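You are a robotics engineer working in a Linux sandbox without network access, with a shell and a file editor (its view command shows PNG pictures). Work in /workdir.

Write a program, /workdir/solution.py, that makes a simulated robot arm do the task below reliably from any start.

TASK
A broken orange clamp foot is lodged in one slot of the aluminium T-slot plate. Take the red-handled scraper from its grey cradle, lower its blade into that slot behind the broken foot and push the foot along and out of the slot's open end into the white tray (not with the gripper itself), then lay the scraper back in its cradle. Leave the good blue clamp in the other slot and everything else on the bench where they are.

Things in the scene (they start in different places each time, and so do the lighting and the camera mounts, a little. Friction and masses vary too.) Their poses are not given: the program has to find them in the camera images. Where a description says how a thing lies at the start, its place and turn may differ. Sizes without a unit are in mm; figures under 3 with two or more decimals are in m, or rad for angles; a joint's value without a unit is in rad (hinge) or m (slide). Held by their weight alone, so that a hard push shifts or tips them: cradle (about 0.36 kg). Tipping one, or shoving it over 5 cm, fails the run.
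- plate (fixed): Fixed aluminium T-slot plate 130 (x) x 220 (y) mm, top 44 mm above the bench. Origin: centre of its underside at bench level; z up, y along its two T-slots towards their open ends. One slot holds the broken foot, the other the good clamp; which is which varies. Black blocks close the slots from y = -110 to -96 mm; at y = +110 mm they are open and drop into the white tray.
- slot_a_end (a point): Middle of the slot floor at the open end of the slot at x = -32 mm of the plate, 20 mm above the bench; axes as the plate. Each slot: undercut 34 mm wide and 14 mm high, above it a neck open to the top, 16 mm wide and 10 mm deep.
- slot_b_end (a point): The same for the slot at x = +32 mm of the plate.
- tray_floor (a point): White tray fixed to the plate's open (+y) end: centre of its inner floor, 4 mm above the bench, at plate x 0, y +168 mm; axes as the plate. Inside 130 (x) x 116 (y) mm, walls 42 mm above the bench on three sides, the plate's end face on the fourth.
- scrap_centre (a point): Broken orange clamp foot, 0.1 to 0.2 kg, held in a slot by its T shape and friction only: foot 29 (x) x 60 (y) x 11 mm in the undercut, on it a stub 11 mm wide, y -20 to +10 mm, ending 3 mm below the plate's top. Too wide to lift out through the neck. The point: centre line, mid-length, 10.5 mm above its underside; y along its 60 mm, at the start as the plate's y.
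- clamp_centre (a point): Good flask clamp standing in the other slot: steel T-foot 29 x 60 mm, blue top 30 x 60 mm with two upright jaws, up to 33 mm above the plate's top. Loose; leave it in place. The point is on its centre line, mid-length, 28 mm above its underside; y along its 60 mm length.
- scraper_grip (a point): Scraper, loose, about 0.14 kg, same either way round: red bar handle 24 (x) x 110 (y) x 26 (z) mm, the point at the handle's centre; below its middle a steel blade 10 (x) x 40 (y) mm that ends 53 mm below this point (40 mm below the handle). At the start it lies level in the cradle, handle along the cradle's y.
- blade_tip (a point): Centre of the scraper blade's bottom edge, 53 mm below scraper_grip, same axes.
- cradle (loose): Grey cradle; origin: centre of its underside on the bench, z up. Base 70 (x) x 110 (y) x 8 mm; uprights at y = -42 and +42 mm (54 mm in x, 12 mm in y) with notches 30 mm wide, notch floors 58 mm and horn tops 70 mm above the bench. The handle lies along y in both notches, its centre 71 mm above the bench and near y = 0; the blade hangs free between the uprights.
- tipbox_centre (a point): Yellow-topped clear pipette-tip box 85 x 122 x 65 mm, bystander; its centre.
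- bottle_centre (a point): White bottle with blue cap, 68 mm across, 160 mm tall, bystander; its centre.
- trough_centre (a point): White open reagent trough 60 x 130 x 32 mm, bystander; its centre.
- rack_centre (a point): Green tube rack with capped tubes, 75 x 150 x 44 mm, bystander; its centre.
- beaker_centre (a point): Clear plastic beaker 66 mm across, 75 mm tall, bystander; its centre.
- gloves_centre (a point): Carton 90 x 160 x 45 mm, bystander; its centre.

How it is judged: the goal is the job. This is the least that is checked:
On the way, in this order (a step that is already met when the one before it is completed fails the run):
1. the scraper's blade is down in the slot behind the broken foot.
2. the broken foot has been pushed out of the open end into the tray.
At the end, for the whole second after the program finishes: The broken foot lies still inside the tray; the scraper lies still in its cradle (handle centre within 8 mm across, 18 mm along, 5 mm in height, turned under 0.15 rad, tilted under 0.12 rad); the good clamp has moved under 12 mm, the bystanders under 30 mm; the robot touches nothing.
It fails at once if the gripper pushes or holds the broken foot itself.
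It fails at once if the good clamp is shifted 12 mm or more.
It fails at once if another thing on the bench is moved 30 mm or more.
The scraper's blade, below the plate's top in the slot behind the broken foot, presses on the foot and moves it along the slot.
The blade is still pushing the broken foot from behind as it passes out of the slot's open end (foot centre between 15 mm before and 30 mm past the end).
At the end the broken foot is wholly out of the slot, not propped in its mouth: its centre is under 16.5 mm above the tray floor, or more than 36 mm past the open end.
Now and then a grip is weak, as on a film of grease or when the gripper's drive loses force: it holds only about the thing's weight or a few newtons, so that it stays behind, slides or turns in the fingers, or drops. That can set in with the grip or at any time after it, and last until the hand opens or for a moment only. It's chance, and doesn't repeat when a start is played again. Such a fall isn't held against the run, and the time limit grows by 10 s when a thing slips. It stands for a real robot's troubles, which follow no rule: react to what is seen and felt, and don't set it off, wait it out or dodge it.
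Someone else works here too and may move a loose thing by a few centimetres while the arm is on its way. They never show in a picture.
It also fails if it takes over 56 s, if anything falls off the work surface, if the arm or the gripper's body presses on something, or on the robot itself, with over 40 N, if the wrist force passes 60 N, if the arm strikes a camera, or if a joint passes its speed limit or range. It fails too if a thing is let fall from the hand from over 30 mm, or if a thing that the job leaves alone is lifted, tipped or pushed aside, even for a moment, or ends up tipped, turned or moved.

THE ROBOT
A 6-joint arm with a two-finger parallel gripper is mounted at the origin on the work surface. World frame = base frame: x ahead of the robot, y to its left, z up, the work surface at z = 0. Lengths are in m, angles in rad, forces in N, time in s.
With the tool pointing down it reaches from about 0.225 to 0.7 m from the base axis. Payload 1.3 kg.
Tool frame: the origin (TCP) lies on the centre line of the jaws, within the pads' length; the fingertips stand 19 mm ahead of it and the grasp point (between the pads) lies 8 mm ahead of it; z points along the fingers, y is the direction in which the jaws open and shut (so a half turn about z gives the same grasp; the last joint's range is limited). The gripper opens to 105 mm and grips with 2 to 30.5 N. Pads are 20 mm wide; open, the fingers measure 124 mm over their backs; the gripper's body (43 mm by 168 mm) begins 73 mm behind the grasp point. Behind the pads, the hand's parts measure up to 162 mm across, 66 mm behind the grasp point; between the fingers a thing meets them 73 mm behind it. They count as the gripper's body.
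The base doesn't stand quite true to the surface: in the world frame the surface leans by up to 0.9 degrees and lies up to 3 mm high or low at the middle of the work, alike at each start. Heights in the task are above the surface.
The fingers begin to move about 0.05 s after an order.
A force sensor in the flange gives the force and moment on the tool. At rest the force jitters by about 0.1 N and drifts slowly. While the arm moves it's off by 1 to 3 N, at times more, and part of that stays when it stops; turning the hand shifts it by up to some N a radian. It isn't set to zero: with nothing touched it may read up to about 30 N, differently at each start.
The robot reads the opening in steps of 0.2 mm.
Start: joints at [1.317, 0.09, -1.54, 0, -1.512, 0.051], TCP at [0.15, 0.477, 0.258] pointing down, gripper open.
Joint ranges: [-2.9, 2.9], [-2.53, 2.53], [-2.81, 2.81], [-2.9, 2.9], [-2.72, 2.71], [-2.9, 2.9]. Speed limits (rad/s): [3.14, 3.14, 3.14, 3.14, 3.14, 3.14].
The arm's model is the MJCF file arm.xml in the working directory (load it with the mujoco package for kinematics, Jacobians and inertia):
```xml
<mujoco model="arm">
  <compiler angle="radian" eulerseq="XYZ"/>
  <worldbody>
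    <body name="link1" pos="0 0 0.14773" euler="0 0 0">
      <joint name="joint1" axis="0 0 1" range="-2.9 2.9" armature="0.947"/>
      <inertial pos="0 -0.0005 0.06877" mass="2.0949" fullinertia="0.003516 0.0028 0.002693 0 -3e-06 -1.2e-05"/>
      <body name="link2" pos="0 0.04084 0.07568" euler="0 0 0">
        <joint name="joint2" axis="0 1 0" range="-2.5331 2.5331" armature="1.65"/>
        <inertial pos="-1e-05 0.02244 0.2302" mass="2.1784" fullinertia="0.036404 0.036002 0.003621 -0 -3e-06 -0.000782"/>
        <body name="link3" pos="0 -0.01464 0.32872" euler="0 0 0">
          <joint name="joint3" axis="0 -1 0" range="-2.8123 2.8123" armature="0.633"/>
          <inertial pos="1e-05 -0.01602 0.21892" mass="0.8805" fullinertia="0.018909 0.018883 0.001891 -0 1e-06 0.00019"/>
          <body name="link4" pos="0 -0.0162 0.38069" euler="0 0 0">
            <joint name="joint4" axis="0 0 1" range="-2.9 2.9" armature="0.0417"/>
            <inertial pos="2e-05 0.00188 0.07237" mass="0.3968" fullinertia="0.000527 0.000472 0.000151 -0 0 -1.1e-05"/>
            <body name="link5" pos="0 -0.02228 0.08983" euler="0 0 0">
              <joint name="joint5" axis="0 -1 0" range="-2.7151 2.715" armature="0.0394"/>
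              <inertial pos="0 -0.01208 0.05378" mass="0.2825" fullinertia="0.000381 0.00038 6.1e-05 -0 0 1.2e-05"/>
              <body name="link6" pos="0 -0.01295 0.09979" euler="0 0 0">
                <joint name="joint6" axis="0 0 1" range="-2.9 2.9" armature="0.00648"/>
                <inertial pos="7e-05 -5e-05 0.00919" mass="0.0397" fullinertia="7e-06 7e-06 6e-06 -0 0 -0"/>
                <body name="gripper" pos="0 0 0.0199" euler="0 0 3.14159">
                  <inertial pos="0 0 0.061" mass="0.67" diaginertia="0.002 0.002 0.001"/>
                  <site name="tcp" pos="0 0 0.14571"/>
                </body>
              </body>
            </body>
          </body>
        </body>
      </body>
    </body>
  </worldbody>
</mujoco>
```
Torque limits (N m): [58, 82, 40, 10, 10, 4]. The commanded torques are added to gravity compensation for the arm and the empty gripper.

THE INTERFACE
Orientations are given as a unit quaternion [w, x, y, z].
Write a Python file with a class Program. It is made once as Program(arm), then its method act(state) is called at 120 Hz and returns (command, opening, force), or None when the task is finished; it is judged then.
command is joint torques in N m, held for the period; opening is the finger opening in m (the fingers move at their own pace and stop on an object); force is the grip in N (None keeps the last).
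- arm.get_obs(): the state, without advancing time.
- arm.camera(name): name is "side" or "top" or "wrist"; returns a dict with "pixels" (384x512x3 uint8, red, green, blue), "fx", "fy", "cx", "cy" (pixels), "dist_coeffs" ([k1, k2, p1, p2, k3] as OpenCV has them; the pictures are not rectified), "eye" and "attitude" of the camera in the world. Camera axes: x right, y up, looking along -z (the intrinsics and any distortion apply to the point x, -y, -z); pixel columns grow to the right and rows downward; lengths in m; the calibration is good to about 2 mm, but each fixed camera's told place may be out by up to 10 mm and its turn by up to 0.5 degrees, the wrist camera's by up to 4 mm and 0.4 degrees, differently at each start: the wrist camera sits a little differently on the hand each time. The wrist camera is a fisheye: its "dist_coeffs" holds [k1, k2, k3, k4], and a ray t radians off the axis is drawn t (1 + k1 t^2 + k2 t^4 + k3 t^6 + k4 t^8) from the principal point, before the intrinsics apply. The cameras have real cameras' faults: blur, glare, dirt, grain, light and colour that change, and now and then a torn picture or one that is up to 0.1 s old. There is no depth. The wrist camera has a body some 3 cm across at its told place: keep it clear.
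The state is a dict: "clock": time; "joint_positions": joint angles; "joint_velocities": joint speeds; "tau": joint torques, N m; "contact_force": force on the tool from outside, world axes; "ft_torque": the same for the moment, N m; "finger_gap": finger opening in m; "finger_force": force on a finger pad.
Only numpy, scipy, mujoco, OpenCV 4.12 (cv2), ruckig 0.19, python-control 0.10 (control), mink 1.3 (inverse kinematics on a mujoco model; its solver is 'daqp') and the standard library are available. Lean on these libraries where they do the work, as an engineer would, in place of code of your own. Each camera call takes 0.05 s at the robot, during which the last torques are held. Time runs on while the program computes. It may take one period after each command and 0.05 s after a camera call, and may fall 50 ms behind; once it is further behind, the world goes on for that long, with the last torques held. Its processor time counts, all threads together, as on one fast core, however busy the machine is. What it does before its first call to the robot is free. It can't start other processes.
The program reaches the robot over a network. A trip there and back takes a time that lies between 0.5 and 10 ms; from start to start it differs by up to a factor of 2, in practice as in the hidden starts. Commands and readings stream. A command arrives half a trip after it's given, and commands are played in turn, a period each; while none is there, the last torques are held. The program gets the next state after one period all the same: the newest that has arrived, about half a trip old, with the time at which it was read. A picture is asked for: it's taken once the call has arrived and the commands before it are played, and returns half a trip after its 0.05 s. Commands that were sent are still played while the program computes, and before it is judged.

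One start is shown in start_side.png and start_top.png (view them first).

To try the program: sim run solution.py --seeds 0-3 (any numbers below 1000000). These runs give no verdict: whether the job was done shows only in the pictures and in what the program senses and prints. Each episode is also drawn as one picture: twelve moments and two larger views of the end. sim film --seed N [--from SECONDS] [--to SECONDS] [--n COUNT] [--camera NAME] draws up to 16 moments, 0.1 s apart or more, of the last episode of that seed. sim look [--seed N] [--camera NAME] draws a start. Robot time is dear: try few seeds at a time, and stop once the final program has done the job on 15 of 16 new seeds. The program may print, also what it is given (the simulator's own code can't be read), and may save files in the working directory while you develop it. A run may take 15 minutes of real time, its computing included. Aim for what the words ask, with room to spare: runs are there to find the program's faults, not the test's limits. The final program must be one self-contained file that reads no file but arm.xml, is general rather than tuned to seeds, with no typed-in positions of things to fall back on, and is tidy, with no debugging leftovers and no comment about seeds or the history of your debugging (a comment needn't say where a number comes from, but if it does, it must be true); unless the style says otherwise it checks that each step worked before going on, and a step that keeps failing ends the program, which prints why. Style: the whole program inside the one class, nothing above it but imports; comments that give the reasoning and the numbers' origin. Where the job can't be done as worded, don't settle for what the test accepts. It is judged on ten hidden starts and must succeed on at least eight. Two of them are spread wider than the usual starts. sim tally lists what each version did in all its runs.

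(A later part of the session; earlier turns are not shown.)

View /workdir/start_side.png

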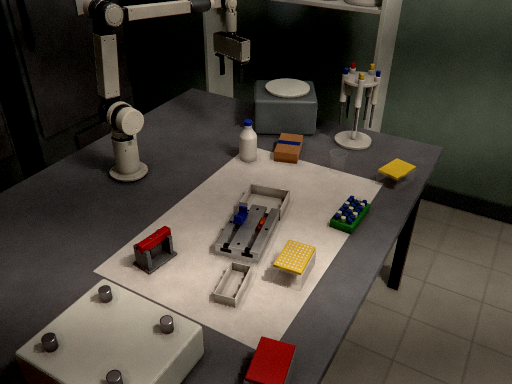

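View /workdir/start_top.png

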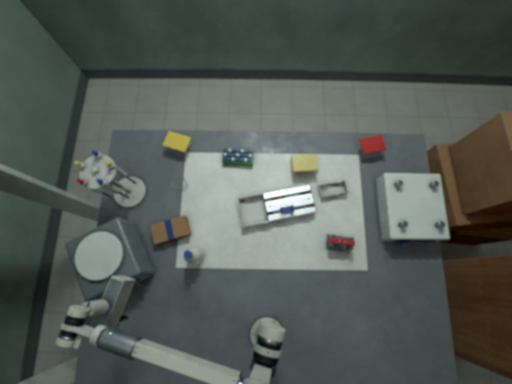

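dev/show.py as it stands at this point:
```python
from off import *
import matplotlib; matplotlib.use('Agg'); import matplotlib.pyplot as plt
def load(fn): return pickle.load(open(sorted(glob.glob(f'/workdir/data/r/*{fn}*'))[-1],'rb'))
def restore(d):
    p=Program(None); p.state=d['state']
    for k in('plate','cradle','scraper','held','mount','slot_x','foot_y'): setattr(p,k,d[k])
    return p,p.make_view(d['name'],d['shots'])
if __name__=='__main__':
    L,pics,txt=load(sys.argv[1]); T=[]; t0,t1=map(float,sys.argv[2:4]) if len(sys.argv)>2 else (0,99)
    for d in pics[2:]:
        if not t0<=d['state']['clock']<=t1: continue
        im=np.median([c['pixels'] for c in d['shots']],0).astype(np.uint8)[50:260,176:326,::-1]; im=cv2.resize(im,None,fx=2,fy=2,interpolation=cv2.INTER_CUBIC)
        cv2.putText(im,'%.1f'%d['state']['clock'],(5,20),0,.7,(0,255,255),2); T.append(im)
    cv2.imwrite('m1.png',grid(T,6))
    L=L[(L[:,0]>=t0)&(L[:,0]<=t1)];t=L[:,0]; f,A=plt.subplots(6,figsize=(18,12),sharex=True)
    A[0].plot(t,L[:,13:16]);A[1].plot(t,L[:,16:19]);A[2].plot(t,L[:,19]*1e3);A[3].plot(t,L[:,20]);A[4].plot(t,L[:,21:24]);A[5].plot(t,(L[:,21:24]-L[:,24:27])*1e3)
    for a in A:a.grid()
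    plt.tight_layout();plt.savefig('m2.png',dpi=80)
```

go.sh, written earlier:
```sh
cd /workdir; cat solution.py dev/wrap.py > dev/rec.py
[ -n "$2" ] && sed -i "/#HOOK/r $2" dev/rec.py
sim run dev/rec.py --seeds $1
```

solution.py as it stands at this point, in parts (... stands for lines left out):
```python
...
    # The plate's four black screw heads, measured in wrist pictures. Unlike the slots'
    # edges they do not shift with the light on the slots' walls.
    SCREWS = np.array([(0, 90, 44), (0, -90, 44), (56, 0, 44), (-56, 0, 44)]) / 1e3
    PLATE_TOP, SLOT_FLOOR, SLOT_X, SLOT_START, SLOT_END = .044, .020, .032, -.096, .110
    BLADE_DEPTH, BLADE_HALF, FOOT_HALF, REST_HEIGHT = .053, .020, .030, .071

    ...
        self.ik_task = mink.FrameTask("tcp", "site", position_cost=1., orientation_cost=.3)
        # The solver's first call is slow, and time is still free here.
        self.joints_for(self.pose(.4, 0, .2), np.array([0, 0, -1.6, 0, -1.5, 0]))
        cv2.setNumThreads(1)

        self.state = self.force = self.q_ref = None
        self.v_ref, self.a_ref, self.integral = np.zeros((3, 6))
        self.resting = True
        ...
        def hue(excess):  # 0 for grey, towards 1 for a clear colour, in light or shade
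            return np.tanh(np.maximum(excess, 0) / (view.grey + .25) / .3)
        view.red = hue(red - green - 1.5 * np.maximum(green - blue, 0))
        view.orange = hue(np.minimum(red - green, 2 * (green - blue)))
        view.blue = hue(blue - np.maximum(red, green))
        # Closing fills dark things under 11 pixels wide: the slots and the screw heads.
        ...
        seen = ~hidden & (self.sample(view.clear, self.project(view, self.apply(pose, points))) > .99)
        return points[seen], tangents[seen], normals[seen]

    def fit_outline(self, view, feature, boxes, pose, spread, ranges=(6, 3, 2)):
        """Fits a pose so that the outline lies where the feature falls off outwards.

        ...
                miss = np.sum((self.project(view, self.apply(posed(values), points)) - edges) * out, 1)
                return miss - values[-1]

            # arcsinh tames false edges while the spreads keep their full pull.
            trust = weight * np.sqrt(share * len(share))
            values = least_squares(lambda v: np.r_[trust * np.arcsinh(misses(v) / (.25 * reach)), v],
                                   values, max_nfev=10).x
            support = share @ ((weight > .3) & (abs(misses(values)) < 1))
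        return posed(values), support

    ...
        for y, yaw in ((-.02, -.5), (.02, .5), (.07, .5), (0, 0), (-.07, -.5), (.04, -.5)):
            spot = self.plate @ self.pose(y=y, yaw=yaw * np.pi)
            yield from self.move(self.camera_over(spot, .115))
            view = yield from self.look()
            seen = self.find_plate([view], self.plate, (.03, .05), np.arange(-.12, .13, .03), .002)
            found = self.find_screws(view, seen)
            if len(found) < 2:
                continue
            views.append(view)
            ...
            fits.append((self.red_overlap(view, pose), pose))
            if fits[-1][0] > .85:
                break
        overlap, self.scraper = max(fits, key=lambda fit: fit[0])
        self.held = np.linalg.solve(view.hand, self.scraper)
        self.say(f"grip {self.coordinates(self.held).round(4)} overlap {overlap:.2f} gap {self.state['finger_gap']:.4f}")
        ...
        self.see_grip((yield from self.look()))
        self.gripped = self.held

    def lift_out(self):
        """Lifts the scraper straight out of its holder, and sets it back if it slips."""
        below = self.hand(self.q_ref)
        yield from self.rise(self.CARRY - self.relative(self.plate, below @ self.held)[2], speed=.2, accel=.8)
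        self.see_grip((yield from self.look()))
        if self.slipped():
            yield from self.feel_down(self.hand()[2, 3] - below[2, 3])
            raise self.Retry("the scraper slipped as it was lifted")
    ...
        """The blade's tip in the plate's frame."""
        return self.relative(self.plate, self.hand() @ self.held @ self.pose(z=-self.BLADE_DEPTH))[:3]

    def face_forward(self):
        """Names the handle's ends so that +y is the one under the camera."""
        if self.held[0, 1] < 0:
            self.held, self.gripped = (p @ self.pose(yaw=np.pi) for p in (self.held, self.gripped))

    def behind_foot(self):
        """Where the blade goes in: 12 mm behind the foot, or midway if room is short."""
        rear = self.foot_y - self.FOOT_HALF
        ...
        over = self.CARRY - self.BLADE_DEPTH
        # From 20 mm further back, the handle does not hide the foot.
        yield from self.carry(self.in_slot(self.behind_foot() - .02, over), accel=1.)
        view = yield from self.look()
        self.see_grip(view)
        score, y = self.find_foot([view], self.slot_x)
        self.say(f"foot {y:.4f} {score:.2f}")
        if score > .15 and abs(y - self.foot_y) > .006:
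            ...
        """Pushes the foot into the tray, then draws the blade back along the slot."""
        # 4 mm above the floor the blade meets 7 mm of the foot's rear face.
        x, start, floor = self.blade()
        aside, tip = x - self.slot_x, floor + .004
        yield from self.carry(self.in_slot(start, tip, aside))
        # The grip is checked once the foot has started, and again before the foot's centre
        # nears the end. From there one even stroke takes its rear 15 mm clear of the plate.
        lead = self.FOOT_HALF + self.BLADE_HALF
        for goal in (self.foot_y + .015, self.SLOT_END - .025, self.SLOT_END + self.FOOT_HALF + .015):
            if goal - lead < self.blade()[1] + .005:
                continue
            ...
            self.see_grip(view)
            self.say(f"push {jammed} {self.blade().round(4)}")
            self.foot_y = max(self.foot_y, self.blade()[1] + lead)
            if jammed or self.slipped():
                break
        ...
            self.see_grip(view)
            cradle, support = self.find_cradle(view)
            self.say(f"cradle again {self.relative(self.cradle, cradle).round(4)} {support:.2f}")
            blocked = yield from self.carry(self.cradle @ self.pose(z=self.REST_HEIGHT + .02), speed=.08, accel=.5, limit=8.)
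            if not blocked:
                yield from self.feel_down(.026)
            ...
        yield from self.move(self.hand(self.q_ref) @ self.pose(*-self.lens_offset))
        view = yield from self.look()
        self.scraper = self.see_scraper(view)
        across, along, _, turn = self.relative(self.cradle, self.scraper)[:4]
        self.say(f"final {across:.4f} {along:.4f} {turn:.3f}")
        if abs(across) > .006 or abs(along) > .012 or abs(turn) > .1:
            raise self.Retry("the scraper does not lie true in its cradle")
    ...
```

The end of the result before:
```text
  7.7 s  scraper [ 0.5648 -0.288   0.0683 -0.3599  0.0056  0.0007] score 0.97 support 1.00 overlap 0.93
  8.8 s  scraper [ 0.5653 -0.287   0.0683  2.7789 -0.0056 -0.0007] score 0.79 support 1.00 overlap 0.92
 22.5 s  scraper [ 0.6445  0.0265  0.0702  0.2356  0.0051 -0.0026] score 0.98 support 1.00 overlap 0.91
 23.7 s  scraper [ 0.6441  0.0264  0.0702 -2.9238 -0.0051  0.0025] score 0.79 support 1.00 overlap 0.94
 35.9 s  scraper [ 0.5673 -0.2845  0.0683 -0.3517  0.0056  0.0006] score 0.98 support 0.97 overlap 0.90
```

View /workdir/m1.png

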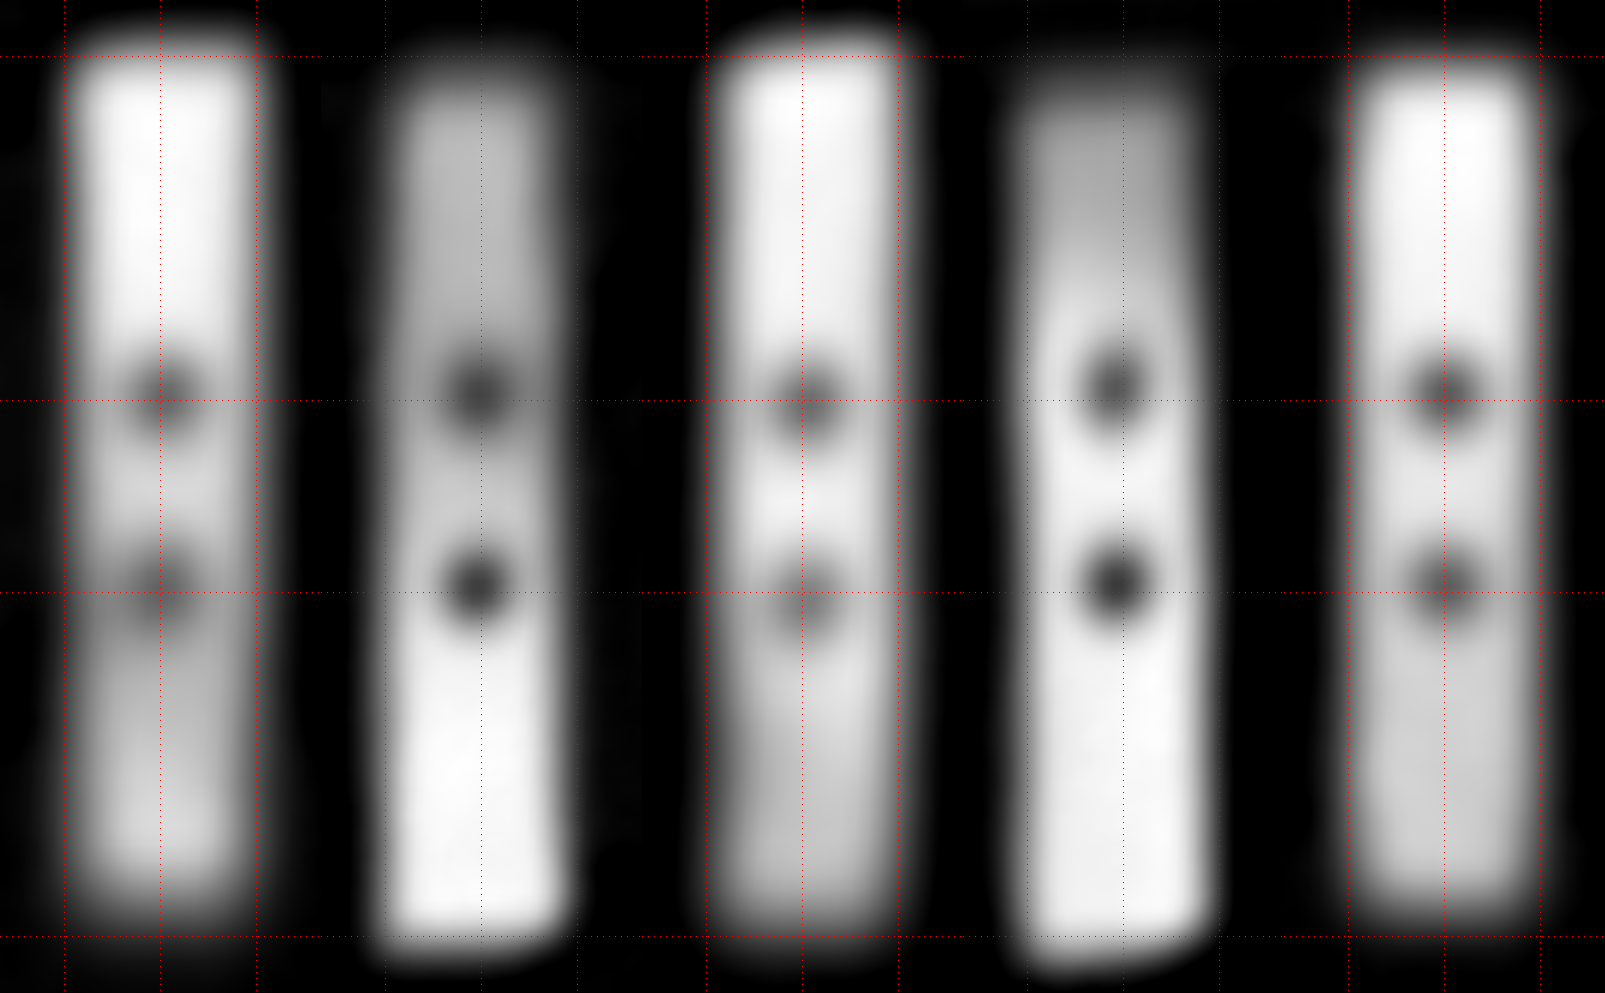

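```bash
cd /workdir; cat > dev/ed.py <<'E'
class Ed:
    def __init__(s): s.s=open('/workdir/solution.py').read()
    def __call__(s,a,b):
        assert s.s.count(a)==1,(s.s.count(a),a); s.s=s.s.replace(a,b)
    def between(s,a,b,new):
        i=s.s.index(a); j=s.s.index(b,i) if b else len(s.s); s.s=s.s[:i]+new+s.s[j:]
    def save(s): open('/workdir/solution.py','w').write(s.s)
E
python - <<'E'
import sys; sys.path.insert(0,'dev')
from ed import Ed
R=Ed()
R("""    PLATE_TOP, SLOT""","""    RIVETS = np.array([(0, 12, 13), (0, -12, 13)]) / 1e3  # on the handle's top, measured likewise
    PLATE_TOP, SLOT""")
R("view.orange = hue(np.minimum(red - green, 2 * (green - blue)))","view.warm = hue(red - blue)  # glare turns the orange foot pink, but it stays warm")
R.s=R.s.replace('("orange"','("warm"')
R("""    def fit_outline(""","""    def find_rivets(self, view, pose):
        \"\"\"(rivet, pixel) for each that shows as a hole in the red within 6 mm of its place.\"\"\"
        x, y = np.meshgrid(np.arange(-7, 8) / 1e3, np.arange(-12, 13) / 1e3)
        found = []
        for rivet in self.RIVETS:
            pixels = self.project(view, self.apply(pose, rivet + np.dstack([x, y, 0 * x])))
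            red = self.sample(view.red_edge, pixels)
            around = cv2.morphologyEx(red, cv2.MORPH_CLOSE, np.ones((13, 1), np.uint8))
            hole = (around - red)[3:-3]
            if hole.max() > .2 * max(around.max(), .1) and self.sample(view.clear, pixels[12, 7]) > .5:
                core = np.maximum(hole - .6 * hole.max(), 0)
                found.append((rivet, np.average(pixels[3:-3].reshape(-1, 2), 0, core.ravel())))
        return found

    def fit_outline(""")
R.between("            # arcsinh tames","            support = share","""            rivets = self.find_rivets(view, now) if boxes is self.HANDLE else []
            trust = weight * np.sqrt(share * len(share))

            def residuals(values):  # arcsinh tames false matches; the spreads keep their pull
                off = [self.project(view, self.apply(posed(values), rivet)) - at for rivet, at in rivets]
                return np.r_[trust * np.arcsinh(misses(values) / (.25 * reach)),
                             3 * np.arcsinh(np.ravel(off) / (.25 * reach)), values]
            values = least_squares(residuals, values, max_nfev=10).x
""")
R.between("        overlap, self.scraper = max(fits","    def lift_out",'''        overlap, pose = max(fits, key=lambda fit: fit[0])
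        seen = np.linalg.solve(view.hand, pose)
        if self.gripped is None:
            self.gripped = seen
        change = self.relative(self.gripped, seen)
        self.say(f"grip {change.round(4)[[1,2,4]]} overlap {overlap:.2f} gap {self.state['finger_gap']:.4f} force {self.state['finger_force']:.1f}")
        if np.linalg.norm(change[:3]) > .005 or abs(change[4]) > .1:
            self.held, self.slipped = seen, True
        self.hide_scraper(view)

    def pick_up(self):
        """Grips the handle. Someone may move it meanwhile, so it is looked at again from
        each stage of the approach until it has stayed put."""
        self.opening = .07
        for _ in range(4):
            yield from self.move(self.pose(z=.05) @ self.handier(self.grasps(self.scraper)))
            self.scraper = self.see_scraper((yield from self.look()))
            grasp = self.handier(self.grasps(self.scraper))
            if np.linalg.norm(self.relative(grasp, self.hand())[:2]) > .012:
                yield from self.move(self.pose(z=.04) @ grasp)
            blocked = yield from self.move(grasp, speed=.1, accel=.5, limit=3 * self.TOUCH)
            before, self.scraper = self.scraper, self.see_scraper((yield from self.look()))
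            across, along, _, turn = abs(self.relative(before, self.scraper)[:4])
            if not blocked and across < .003 and along < .005 and turn < .06:
                break
            yield from self.rise(.05)
        else:
            raise self.Failed("the hand could not be lined up with the handle")
        if self.cradle is None:
            self.cradle = self.bench_frame(self.scraper)
        yield from self.set_fingers(0.)
        self.held = self.pose(z=-self.GRIP_DEPTH, yaw=-np.pi / 2)
        self.gripped, self.slipped = None, False
        self.see_grip((yield from self.look()))

''')
R.s=R.s.replace("self.slipped()","self.slipped")
R.between("    def face_forward","    def behind_foot","")
R("floor + .004","floor + .003")
R("self.FOOT_HALF + .015)","self.FOOT_HALF + .025)")
R.between("""            view = yield from self.look()
            self.see_grip(view)
            cradle, support = self.find_cradle(view)
            self.say(f"cradle again""","            blocked = yield from self.carry(self.cradle","")
R("""        across, along, _, turn = self.relative(self.cradle, self.scraper)[:4]
""","""        self.cradle, support = self.find_cradle(view)
        across, along, _, turn = self.relative(self.cradle, self.scraper)[:4]
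""")
R("""{turn:.3f}")""","""{turn:.3f} {support:.2f}")""")
R("""        cv2.setNumThreads(1)
""","""        cv2.setNumThreads(1)
        np.set_printoptions(suppress=True)
""")
R.save()
E
cat > dev/t2.py <<'E'
from show import *
L,pics,txt=load(sys.argv[1]); g=None
for d in pics:
    if d['held'] is not None:
        p,v=restore(d); p.held=p.pose(z=-.005,yaw=-np.pi/2); p.gripped=p.held; t=time.process_time(); p.see_grip(v); print(len(p.find_rivets(restore(d)[1],v.hand@p.held)),round(time.process_time()-t,3),end='')
E
python dev/t2.py 642507; bash dev/go.sh 2-9
```

```text
  9.4 s  grip [ 0.0002 -0.0035  0.084 ] overlap 0.94 gap 0.0238 force 30.0
2 0.046 10.5 s  grip [-0.0008 -0.0044  0.0529] overlap 0.96 gap 0.0238 force 30.0
2 0.044 11.9 s  grip [-0.0008 -0.002  -0.0197] overlap 0.94 gap 0.0238 force 30.0
2 0.038 15.5 s  grip [-0.0001 -0.001  -0.005 ] overlap 0.93 gap 0.0238 force 30.0
2 0.045 17.5 s  grip [ 0.     -0.0012  0.0051] overlap 0.93 gap 0.0238 force 30.0
2 0.043 19.6 s  grip [ 0.0144 -0.0083 -0.521 ] overlap 0.84 gap 0.0238 force 30.0
1 0.255 20.7 s  grip [ 0.0001 -0.0012  0.0065] overlap 0.94 gap 0.0238 force 30.0
2 0.04 24.2 s  grip [-0.0002  0.002  -0.0054] overlap 0.94 gap 0.0238 force 30.0
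2 0.044 26.7 s  grip [ 0.015  -0.0043 -0.5026] overlap 0.80 gap 0.0238 force 30.0
1 0.294 27.9 s  grip [ 0.      0.0021 -0.0014] overlap 0.94 gap 0.0238 force 30.0
2 0.064 29.0 s  grip [-0.001   0.0013 -0.0278] overlap 0.94 gap 0.0238 force 30.0
2 0.048 30.7 s  grip [-0.0002 -0.0003  0.0725] overlap 0.91 gap 0.0238 force 30.0
2 0.045 31.8 s  grip [-0.0009 -0.0007  0.0389] overlap 0.94 gap 0.0238 force 30.0
2 0.041seed 2: ran (34.79 s, 1.2 s of it while the program computed)
  peaks (forces smoothed over 0.04 s; joint_speed as a share of its limit): {'wrist_N': 11.19, 'joint_speed': 0.76}
  printed:
      5.8 s  plate [ 0.6446  0.0047 -0.0014 -0.2069  0.0044 -0.0007] mount [ 0.0004 -0.0026 -0.0027 -0.0002  0.0017 -0.0006] foot 0.032 0.0300 0.60 7/7
      7.1 s  scraper [ 0.6094 -0.2657  0.0684 -2.6772 -0.003   0.0033] score 0.96 support 1.00 overlap 0.93
      8.4 s  scraper [ 0.6094 -0.2656  0.0684  0.4676  0.003  -0.0033] score 0.78 support 1.00 overlap 0.93
      8.9 s  grip [0. 0. 0.] overlap 0.95 gap 0.0238 force 30.0
     10.0 s  grip [-0.0005 -0.0006 -0.0139] overlap 0.94 gap 0.0238 force 30.0
     11.4 s  grip [0.0008 0.0006 0.0126] overlap 0.83 gap 0.0238 force 30.0
     11.4 s  foot 0.0310 0.56
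     14.0 s  insert True [ 0.0322 -0.0323  0.0212]
     15.3 s  grip [0.0007 0.0004 0.0077] overlap 0.79 gap 0.0238 force 30.0
     15.3 s  push False [ 0.0323 -0.005   0.0242]
     16.9 s  grip [0.0007 0.0004 0.0096] overlap 0.78 gap 0.0238 force 30.0
     16.9 s  push False [0.0323 0.0351 0.0243]
     19.3 s  grip [ 0.016  -0.0041 -0.5438] overlap 0.83 gap 0.0238 force 30.0
     19.3 s  push False [0.0322 0.1025 0.0263]
     20.8 s  grip [ 0.0017  0.0024 -0.1499] overlap 0.85 gap 0.0238 force 30.0
     20.8 s  tray 0.70 0.1500
     21.3 s  trying again: the scraper slipped in the slot
     22.9 s  scraper [ 0.6893  0.0576  0.0699  2.9162 -0.0044  0.0006] score 0.88 support 0.93 overlap 0.91
     24.6 s  scraper [ 0.6941  0.0802  0.07   -0.2286  0.0044 -0.0006] score 0.78 support 0.67 overlap 0.61
     25.8 s  scraper [ 0.689   0.0567  0.0699 -0.2224  0.0044 -0.0006] score 0.92 support 1.00 overlap 0.87
     27.3 s  scraper [ 0.694   0.0801  0.07    2.9171 -0.0044  0.0006] score 0.79 support 0.68 overlap 0.62
     28.6 s  scraper [ 0.689   0.0566  0.0699 -0.2217  0.0044 -0.0006] score 0.92 support 1.00 overlap 0.87
     30.1 s  scraper [ 0.6941  0.0801  0.07    2.915  -0.0044  0.0006] score 0.79 support 0.68 overlap 0.62
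     31.3 s  scraper [ 0.689   0.0568  0.0699  2.9178 -0.0044  0.0006] score 0.92 support 1.00 overlap 0.86
     32.8 s  scraper [ 0.6941  0.0802  0.07   -0.2275  0.0044 -0.0006] score 0.79 support 0.68 overlap 0.62
    Giving up at 33.5 s: the hand could not be lined up with the handle
    data/r/1799215763607.pkl
seed 3: ran (33.97 s, 0.68 s of it while the program computed)
  peaks (forces smoothed over 0.04 s; joint_speed as a share of its limit): {'wrist_N': 16.46, 'joint_speed': 0.76}
  printed:
      5.6 s  plate [ 0.6057 -0.078  -0.0009  0.0418  0.0068 -0.0025] mount [ 0.0012 -0.0002 -0.0013 -0.      0.0007  0.0002] foot 0.032 0.0040 0.92 7/7
      6.9 s  scraper [ 0.4226 -0.2752  0.0684  2.9283 -0.0072  0.0007] score 0.98 support 1.00 overlap 0.92
      8.2 s  scraper [ 0.423  -0.2751  0.0684 -0.2192  0.0072 -0.0007] score 0.79 support 1.00 overlap 0.97
      8.7 s  grip [0. 0. 0.] overlap 0.96 gap 0.0238 force 30.0
      9.8 s  grip [-0.0005 -0.0004 -0.0158] overlap 0.96 gap 0.0238 force 30.0
     11.3 s  grip [-0.0007 -0.0002 -0.0296] overlap 0.98 gap 0.0238 force 30.0
     11.3 s  foot 0.0040 0.90
     13.7 s  insert True [ 0.0321 -0.0584  0.0208]
     14.9 s  grip [-0.0006  0.0003 -0.0321] overlap 0.95 gap 0.0238 force 30.0
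     14.9 s  push False [ 0.0317 -0.0311  0.0238]
     16.9 s  grip [-0.0007  0.0002 -0.0384] overlap 0.95 gap 0.0238 force 30.0
     16.9 s  push False [0.0318 0.0349 0.0237]
     19.1 s  grip [ 0.0147 -0.0053 -0.5654] overlap 0.83 gap 0.0238 force 30.0
     19.1 s  push False [0.0319 0.1004 0.0243]
     20.5 s  grip [-0.0005  0.0004 -0.0965] overlap 0.81 gap 0.0238 force 30.0
     20.5 s  tray 0.50 0.1620
     21.0 s  trying again: the scraper slipped in the slot
     22.9 s  scraper [ 0.6376 -0.0287  0.0705  0.0483  0.0067 -0.0026] score 0.98 support 1.00 overlap 0.91
     24.1 s  scraper [ 0.6378 -0.029   0.0705 -3.0896 -0.0067  0.0026] score 0.78 support 1.00 overlap 0.96
     24.7 s  grip [0. 0. 0.] overlap 0.97 gap 0.0238 force 30.0
     25.8 s  grip [-0.0002 -0.0003 -0.0027] overlap 0.98 gap 0.0238 force 30.0
     27.5 s  grip [ 0.0004 -0.0006  0.0326] overlap 0.96 gap 0.0238 force 30.0
     27.5 s  cradle [-0.0002 -0.0047  0.      0.0072  0.      0.    ] 0.76
     30.6 s  laid False 0.0685
     32.4 s  scraper [ 0.4222 -0.279   0.0684 -0.2123  0.0072 -0.0007] score 0.98 support 1.00 overlap 0.90
     32.4 s  final 0.0009 -0.0001 0.004 0.75
     32.4 s  done
    data/r/1799215763342.pkl
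seed 4: ran (34.37 s, 0.53 s of it while the program computed)
  peaks (forces smoothed over 0.04 s; joint_speed as a share of its limit): {'wrist_N': 4.28, 'joint_speed': 0.76}
  printed:
      5.9 s  plate [ 0.5687  0.0061 -0.0027 -0.2053  0.0023 -0.0039] mount [ 0.0013  0.0009 -0.0035  0.0002  0.0003  0.0008] foot 0.032 0.0230 0.91 8/8
      7.2 s  scraper [ 0.5338 -0.2387  0.0678 -2.666   0.0007  0.0044] score 0.98 support 1.00 overlap 0.92
      8.7 s  scraper [ 0.5342 -0.2386  0.0678  0.4813 -0.0007 -0.0044] score 0.76 support 1.00 overlap 0.93
      9.2 s  grip [0. 0. 0.] overlap 0.96 gap 0.0238 force 29.9
     10.3 s  grip [0.0003 0.0006 0.0029] overlap 0.91 gap 0.0238 force 29.9
     11.6 s  grip [-0.0015  0.0007 -0.095 ] overlap 0.89 gap 0.0238 force 29.9
     11.6 s  foot 0.0230 0.88
     14.0 s  insert True [ 0.0322 -0.039   0.0215]
     15.2 s  grip [-0.0022 -0.0018 -0.0557] overlap 0.90 gap 0.0238 force 29.9
     15.2 s  push False [ 0.0324 -0.0122  0.0245]
     16.8 s  grip [-0.0034 -0.0031 -0.0833] overlap 0.85 gap 0.0238 force 29.9
     16.8 s  push False [0.0323 0.0349 0.0245]
     19.0 s  grip [ 0.0149 -0.007  -0.4713] overlap 0.83 gap 0.0238 force 30.0
     19.0 s  push False [0.0322 0.1072 0.0186]
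     20.4 s  grip [-0.0009 -0.0001 -0.0369] overlap 0.88 gap 0.0238 force 30.0
     20.4 s  tray 0.84 0.1560
     20.9 s  trying again: the scraper slipped in the slot
     22.7 s  scraper [ 0.6094  0.0527  0.0685 -0.1982  0.0023 -0.0039] score 0.96 support 0.93 overlap 0.86
     24.1 s  scraper [ 0.615   0.0763  0.0686  2.912  -0.0024  0.0038] score 0.75 support 0.68 overlap 0.58
     25.4 s  scraper [ 0.6096  0.0529  0.0685  2.934  -0.0023  0.0038] score 0.89 support 0.98 overlap 0.89
     26.9 s  scraper [ 0.615   0.0763  0.0686 -0.2281  0.0024 -0.0038] score 0.74 support 0.66 overlap 0.57
     28.2 s  scraper [ 0.6096  0.053   0.0685 -0.2032  0.0023 -0.0039] score 0.88 support 0.98 overlap 0.87
     29.6 s  scraper [ 0.6151  0.0763  0.0686  2.9135 -0.0024  0.0038] score 0.74 support 0.66 overlap 0.57
     30.9 s  scraper [ 0.6096  0.0529  0.0685  2.9327 -0.0023  0.0038] score 0.88 support 0.98 overlap 0.87
     32.4 s  scraper [ 0.6151  0.0763  0.0686 -0.2292  0.0024 -0.0038] score 0.73 support 0.66 overlap 0.58
    Giving up at 33.1 s: the hand could not be lined up with the handle
    data/r/1799215763972.pkl
seed 5: ran (35.4 s, 1.35 s of it while the program computed)
  peaks (forces smoothed over 0.04 s; joint_speed as a share of its limit): {'wrist_N': 11.49, 'joint_speed': 0.76}
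  printed:
      5.7 s  plate [ 0.6254 -0.0357 -0.0022 -0.1095  0.0044  0.0038] mount [ 0.0001  0.0025 -0.0023 -0.     -0.0008 -0.0001] foot -0.032 0.0160 0.90 8/8
      7.1 s  scraper [ 0.5333 -0.3731  0.0675  3.0306 -0.0044 -0.0038] score 0.94 support 1.00 overlap 0.89
      8.4 s  scraper [ 0.5334 -0.3731  0.0675 -0.1059  0.0044  0.0038] score 0.71 support 1.00 overlap 0.93
      8.9 s  grip [0. 0. 0.] overlap 0.95 gap 0.0238 force 29.9
     10.0 s  grip [-0.0001 -0.0001 -0.0031] overlap 0.91 gap 0.0238 force 29.9
     11.5 s  grip [-0.0006 -0.0003 -0.0208] overlap 0.84 gap 0.0238 force 29.9
     11.5 s  foot 0.0160 0.90
     14.1 s  insert True [-0.0316 -0.0462  0.0215]
     15.3 s  grip [-0.0003  0.0005 -0.023 ] overlap 0.80 gap 0.0238 force 29.9
     15.3 s  push False [-0.0315 -0.0191  0.0242]
     17.2 s  grip [-0.0005  0.0003 -0.0269] overlap 0.81 gap 0.0238 force 29.9
     17.2 s  push False [-0.0315  0.0347  0.0246]
     19.8 s  grip [ 0.0139 -0.0055 -0.6003] overlap 0.82 gap 0.0238 force 30.0
     19.8 s  push False [-0.0315  0.1     0.0268]
     21.2 s  grip [ 0.0204 -0.0052 -0.4097] overlap 0.75 gap 0.0238 force 30.0
     21.2 s  tray 0.20 0.1620
     21.8 s  trying again: the scraper slipped in the slot
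     23.6 s  scraper [ 0.6007  0.0275  0.0692 -0.0993  0.0044  0.0037] score 0.93 support 0.97 overlap 0.75
     25.2 s  scraper [ 0.603   0.0506  0.0693  3.0315 -0.0044 -0.0038] score 0.79 support 0.65 overlap 0.62
     26.4 s  scraper [ 0.6006  0.0267  0.0692  3.0374 -0.0044 -0.0038] score 0.84 support 1.00 overlap 0.82
     27.9 s  scraper [ 0.6028  0.0506  0.0693 -0.1121  0.0044  0.0038] score 0.79 support 0.64 overlap 0.61
     29.2 s  scraper [ 0.6007  0.0268  0.0692 -0.1057  0.0044  0.0038] score 0.85 support 1.00 overlap 0.83
     30.7 s  scraper [ 0.6029  0.0506  0.0693  3.0314 -0.0044 -0.0038] score 0.79 support 0.66 overlap 0.61
     31.9 s  scraper [ 0.6008  0.0267  0.0692  3.0403 -0.0044 -0.0037] score 0.85 support 1.00 overlap 0.84
     33.4 s  scraper [ 0.6029  0.0506  0.0693 -0.1088  0.0044  0.0038] score 0.79 support 0.66 overlap 0.62
    Giving up at 34.1 s: the hand could not be lined up with the handle
    data/r/1799215764909.pkl
seed 6: ran (40.1 s, 0.88 s of it while the program computed)
  peaks (forces smoothed over 0.04 s; joint_speed as a share of its limit): {'wrist_N': 4.74, 'joint_speed': 0.76}
  printed:
      5.8 s  plate [ 0.4692 -0.0718 -0.0007 -0.0611  0.006  -0.0004] mount [ 0.0002 -0.0007 -0.0011  0.0001  0.0002  0.0004] foot -0.032 0.0280 0.78 7/7
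      7.0 s  scraper [ 0.5866 -0.2436  0.0694  2.6903 -0.0057 -0.0019] score 0.90 support 0.95 overlap 0.89
      8.2 s  scraper [ 0.5865 -0.2445  0.0694 -0.4422  0.0057  0.0018] score 0.65 support 1.00 overlap 0.83
      8.8 s  grip [0. 0. 0.] overlap 0.88 gap 0.0238 force 30.0
      9.9 s  grip [ 0.0003  0.0018 -0.0356] overlap 0.86 gap 0.0238 force 30.0
     11.2 s  grip [ 0.0012 -0.0007  0.0832] overlap 0.86 gap 0.0238 force 30.0
     11.2 s  foot 0.0310 0.55
     13.6 s  insert True [-0.0317 -0.0344  0.0199]
     14.8 s  grip [ 0.0013 -0.0008  0.0849] overlap 0.88 gap 0.0238 force 30.0
     14.8 s  push False [-0.0313 -0.007   0.0229]
     16.3 s  grip [ 0.0015 -0.0004  0.0845] overlap 0.86 gap 0.0238 force 30.0
     16.3 s  push False [-0.0313  0.0351  0.0229]
     18.5 s  grip [0.0019 0.0005 0.0925] overlap 0.90 gap 0.0238 force 30.0
     18.5 s  push False [-0.0314  0.1151  0.0229]
     19.7 s  grip [ 0.0014 -0.001   0.1091] overlap 0.88 gap 0.0238 force 30.0
     19.7 s  tray 0.92 0.1520
     20.1 s  trying again: the scraper slipped in the slot
     21.6 s  scraper [ 0.439  -0.0314  0.0706 -0.0718  0.006  -0.0004] score 0.95 support 1.00 overlap 0.90
     22.8 s  scraper [ 0.4392 -0.0319  0.0706 -0.0534  0.006  -0.0005] score 0.72 support 1.00 overlap 0.87
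     23.3 s  grip [0. 0. 0.] overlap 0.87 gap 0.0238 force 29.9
     24.4 s  grip [-0.0011 -0.0009 -0.0165] overlap 0.87 gap 0.0238 force 29.9
     26.0 s  grip [-0.0066  0.001   0.077 ] overlap 0.84 gap 0.0238 force 29.9
     26.0 s  cradle [ 0.0024 -0.0073  0.     -0.0102  0.      0.    ] 0.74
     29.1 s  laid False 0.0777
     30.7 s  grip [-0.0003  0.0002 -0.0158] overlap 0.84 gap 0.0238 force 29.9
     30.7 s  cradle [ 0.0002  0.0015 -0.     -0.0271  0.      0.    ] 0.69
     33.8 s  laid False 0.0775
     35.4 s  grip [-0.0007  0.0029 -0.1237] overlap 0.85 gap 0.0238 force 29.9
     35.4 s  cradle [ 0.0008 -0.0001 -0.     -0.0083  0.      0.    ] 0.71
     38.1 s  laid False 0.0820
    Giving up at 38.8 s: the handle does not go into the cradle's notches
    data/r/1799215805894.pkl
seed 7: ran (30.18 s, 0.14 s of it while the program computed)
  peaks (forces smoothed over 0.04 s; joint_speed as a share of its limit): {'wrist_N': 4.25, 'joint_speed': 0.76}
  printed:
      6.0 s  plate [ 0.5309  0.1636 -0.0007 -0.134   0.0052 -0.0021] mount [ 0.0023 -0.0006 -0.0011  0.0002  0.0014  0.0012] foot 0.032 0.0200 0.65 8/8
      7.7 s  scraper [ 0.4512 -0.4212  0.0673  0.5047  0.0029 -0.0048] score 0.93 support 0.99 overlap 0.90
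      9.0 s  scraper [ 0.4513 -0.4233  0.0673 -2.6241 -0.0029  0.0048] score 0.76 support 0.95 overlap 0.92
      9.5 s  grip [0. 0. 0.] overlap 0.96 gap 0.0238 force 29.9
     10.6 s  grip [0.001  0.0005 0.0344] overlap 0.90 gap 0.0238 force 29.9
     12.6 s  grip [-0.0005  0.0015 -0.126 ] overlap 0.95 gap 0.0238 force 29.9
     12.6 s  foot 0.0190 0.79
     15.0 s  insert True [ 0.0322 -0.0424  0.0187]
     16.2 s  grip [-0.0006  0.0013 -0.1172] overlap 0.94 gap 0.0238 force 29.9
     16.2 s  push False [ 0.0322 -0.0142  0.0216]
     16.9 s  grip [-0.0004  0.0012 -0.1048] overlap 0.95 gap 0.0238 force 29.9
     16.9 s  tray 0.33 0.0500
     17.3 s  trying again: the scraper slipped in the slot
     18.8 s  scraper [ 0.5593  0.1357  0.0703 -0.1267  0.0052 -0.0021] score 0.97 support 0.94 overlap 0.92
     20.0 s  scraper [ 0.562   0.1598  0.0704  3.0036 -0.0052  0.0021] score 0.83 support 0.67 overlap 0.73
     21.2 s  scraper [ 0.5591  0.1351  0.0703  3.0105 -0.0052  0.0021] score 0.95 support 0.96 overlap 0.93
     22.7 s  scraper [ 0.562   0.1599  0.0704 -0.13    0.0052 -0.0021] score 0.83 support 0.68 overlap 0.72
     24.0 s  scraper [ 0.5591  0.1351  0.0703  3.0146 -0.0052  0.0021] score 0.95 support 0.96 overlap 0.92
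     25.5 s  scraper [ 0.5621  0.1598  0.0704 -0.1373  0.0052 -0.0021] score 0.83 support 0.70 overlap 0.73
     26.7 s  scraper [ 0.5592  0.1351  0.0703 -0.1278  0.0052 -0.0021] score 0.95 support 0.92 overlap 0.92
     28.2 s  scraper [ 0.5621  0.1599  0.0704  3.0049 -0.0052  0.0021] score 0.83 support 0.67 overlap 0.73
    Giving up at 28.9 s: the hand could not be lined up with the handle
    data/r/1799215797978.pkl
seed 8: ran (31.0 s, 2.12 s of it while the program computed)
  peaks (forces smoothed over 0.04 s; joint_speed as a share of its limit): {'wrist_N': 4.72, 'joint_speed': 0.76}
  printed:
      5.8 s  plate [ 0.585  -0.0035 -0.0011  0.1427 -0.003   0.0005] mount [ 0.002  -0.0012 -0.0019  0.0002  0.0005  0.001 ] foot -0.032 0.0170 0.82 8/8
      7.2 s  scraper [ 0.4637 -0.3164  0.0708 -0.2557 -0.003  -0.0007] score 0.88 support 1.00 overlap 0.87
      8.4 s  scraper [ 0.4642 -0.3156  0.0708  2.8789  0.003   0.0008] score 0.65 support 0.99 overlap 0.83
      8.9 s  grip [0. 0. 0.] overlap 0.82 gap 0.0238 force 29.9
     10.2 s  grip [-0.0003 -0.0001 -0.0207] overlap 0.80 gap 0.0238 force 29.9
     11.9 s  grip [-0.0011 -0.0018  0.0207] overlap 0.78 gap 0.0238 force 29.9
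     11.9 s  foot 0.0170 0.83
     14.3 s  insert True [-0.0317 -0.0449  0.0235]
     15.5 s  grip [-0.0024 -0.003  -0.0217] overlap 0.78 gap 0.0238 force 29.9
     15.5 s  push False [-0.0323 -0.0182  0.0265]
     17.4 s  grip [-0.0013 -0.002   0.0093] overlap 0.78 gap 0.0238 force 29.9
     17.4 s  push False [-0.032   0.0347  0.0264]
     19.8 s  grip [ 0.0001 -0.0001  0.0261] overlap 0.78 gap 0.0238 force 30.0
     19.8 s  push False [-0.032   0.1146  0.0266]
     21.2 s  grip [-0.0008 -0.0014  0.0194] overlap 0.70 gap 0.0238 force 30.0
     21.2 s  tray 0.93 0.1520
     22.3 s  grip [-0.0009 -0.0014  0.023 ] overlap 0.77 gap 0.0238 force 30.0
     24.3 s  grip [0.0005 0.0009 0.002 ] overlap 0.78 gap 0.0238 force 30.0
     24.3 s  cradle [ 0.0008 -0.0034  0.      0.0158  0.      0.    ] 0.78
     27.7 s  laid False 0.0711
     29.5 s  scraper [ 0.4641 -0.3205  0.0709 -0.245  -0.003  -0.0007] score 0.90 support 0.90 overlap 0.88
     29.5 s  final 0.0013 -0.0014 -0.002 0.83
     29.5 s  done
    data/r/1799215799067.pkl
seed 9: ran (39.53 s, 1.23 s of it while the program computed)
  peaks (forces smoothed over 0.04 s; joint_speed as a share of its limit): {'wrist_N': 11.39, 'joint_speed': 0.77}
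  printed:
      5.6 s  plate [ 0.5681 -0.0258 -0.001   0.1389  0.0024  0.0038] mount [-0.0004 -0.0003 -0.0015 -0.0002 -0.0014 -0.0006] foot -0.032 0.0420 0.59 8/8
      6.8 s  scraper [ 0.4616 -0.2581  0.07   -0.1855  0.001   0.0043] score 0.89 support 0.99 overlap 0.90
      8.1 s  scraper [ 0.462  -0.2578  0.07    2.9608 -0.0011 -0.0043] score 0.71 support 1.00 overlap 0.88
      8.6 s  grip [0. 0. 0.] overlap 0.90 gap 0.0238 force 30.0
      9.7 s  trying again: the fingers do not hold the handle
     11.3 s  scraper [ 0.4602 -0.2558  0.07   -0.1841  0.001   0.0043] score 0.84 support 1.00 overlap 0.92
     13.3 s  scraper [ 0.4609 -0.2561  0.07    2.961  -0.0011 -0.0043] score 0.71 support 1.00 overlap 0.88
     13.8 s  grip [0. 0. 0.] overlap 0.89 gap 0.0238 force 29.9
     14.9 s  grip [-0.0002 -0.0002 -0.0092] overlap 0.86 gap 0.0238 force 29.9
     16.3 s  grip [-0.0002 -0.0007  0.0045] overlap 0.84 gap 0.0238 force 29.9
     16.3 s  foot 0.0430 0.68
     18.8 s  insert True [-0.0317 -0.0202  0.0221]
     20.0 s  grip [-0.0005 -0.0011  0.0013] overlap 0.78 gap 0.0238 force 29.9
     20.0 s  push False [-0.032   0.0069  0.0251]
     21.3 s  grip [-0.0005 -0.0012  0.0064] overlap 0.76 gap 0.0238 force 29.9
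     21.3 s  push False [-0.0319  0.0348  0.0251]
     23.7 s  grip [ 0.0152 -0.006  -0.5037] overlap 0.82 gap 0.0238 force 30.0
     23.7 s  push False [-0.0318  0.1041  0.0235]
     25.3 s  grip [-0.001  -0.0013 -0.0506] overlap 0.72 gap 0.0238 force 30.0
     25.3 s  tray 0.40 0.1540
     26.0 s  trying again: the scraper slipped in the slot
     27.9 s  scraper [0.5288 0.0281 0.0703 0.1496 0.0024 0.0037] score 0.81 support 1.00 overlap 0.86
     29.3 s  scraper [ 0.5253  0.051   0.0703 -3.0023 -0.0024 -0.0038] score 0.69 support 0.66 overlap 0.59
     30.6 s  scraper [ 0.5289  0.0277  0.0703 -2.9901 -0.0024 -0.0037] score 0.78 support 1.00 overlap 0.84
     32.1 s  scraper [0.5251 0.0511 0.0703 0.1449 0.0024 0.0037] score 0.70 support 0.66 overlap 0.59
     33.3 s  scraper [0.5289 0.0276 0.0703 0.1542 0.0024 0.0037] score 0.80 support 1.00 overlap 0.85
     34.8 s  scraper [ 0.5253  0.051   0.0703 -3.0041 -0.0024 -0.0038] score 0.70 support 0.66 overlap 0.59
     36.1 s  scraper [ 0.5288  0.0278  0.0703 -2.9923 -0.0024 -0.0037] score 0.78 support 1.00 overlap 0.83
     37.5 s  scraper [0.5252 0.0511 0.0703 0.1439 0.0024 0.0037] score 0.69 support 0.66 overlap 0.58
    Giving up at 38.2 s: the hand could not be lined up with the handle
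    data/r/1799215815925.pkl
seed 2 drawn, picture: /workdir/pics/film_37_2.png
seed 3 drawn, picture: /workdir/pics/film_37_3.png
seed 4 drawn, picture: /workdir/pics/film_37_4.png
seed 5 drawn, picture: /workdir/pics/film_37_5.png
seed 6 drawn, picture: /workdir/pics/film_37_6.png
seed 7 drawn, picture: /workdir/pics/film_37_7.png
seed 8 drawn, picture: /workdir/pics/film_37_8.png
seed 9 drawn, picture: /workdir/pics/film_37_9.png
8 run
```

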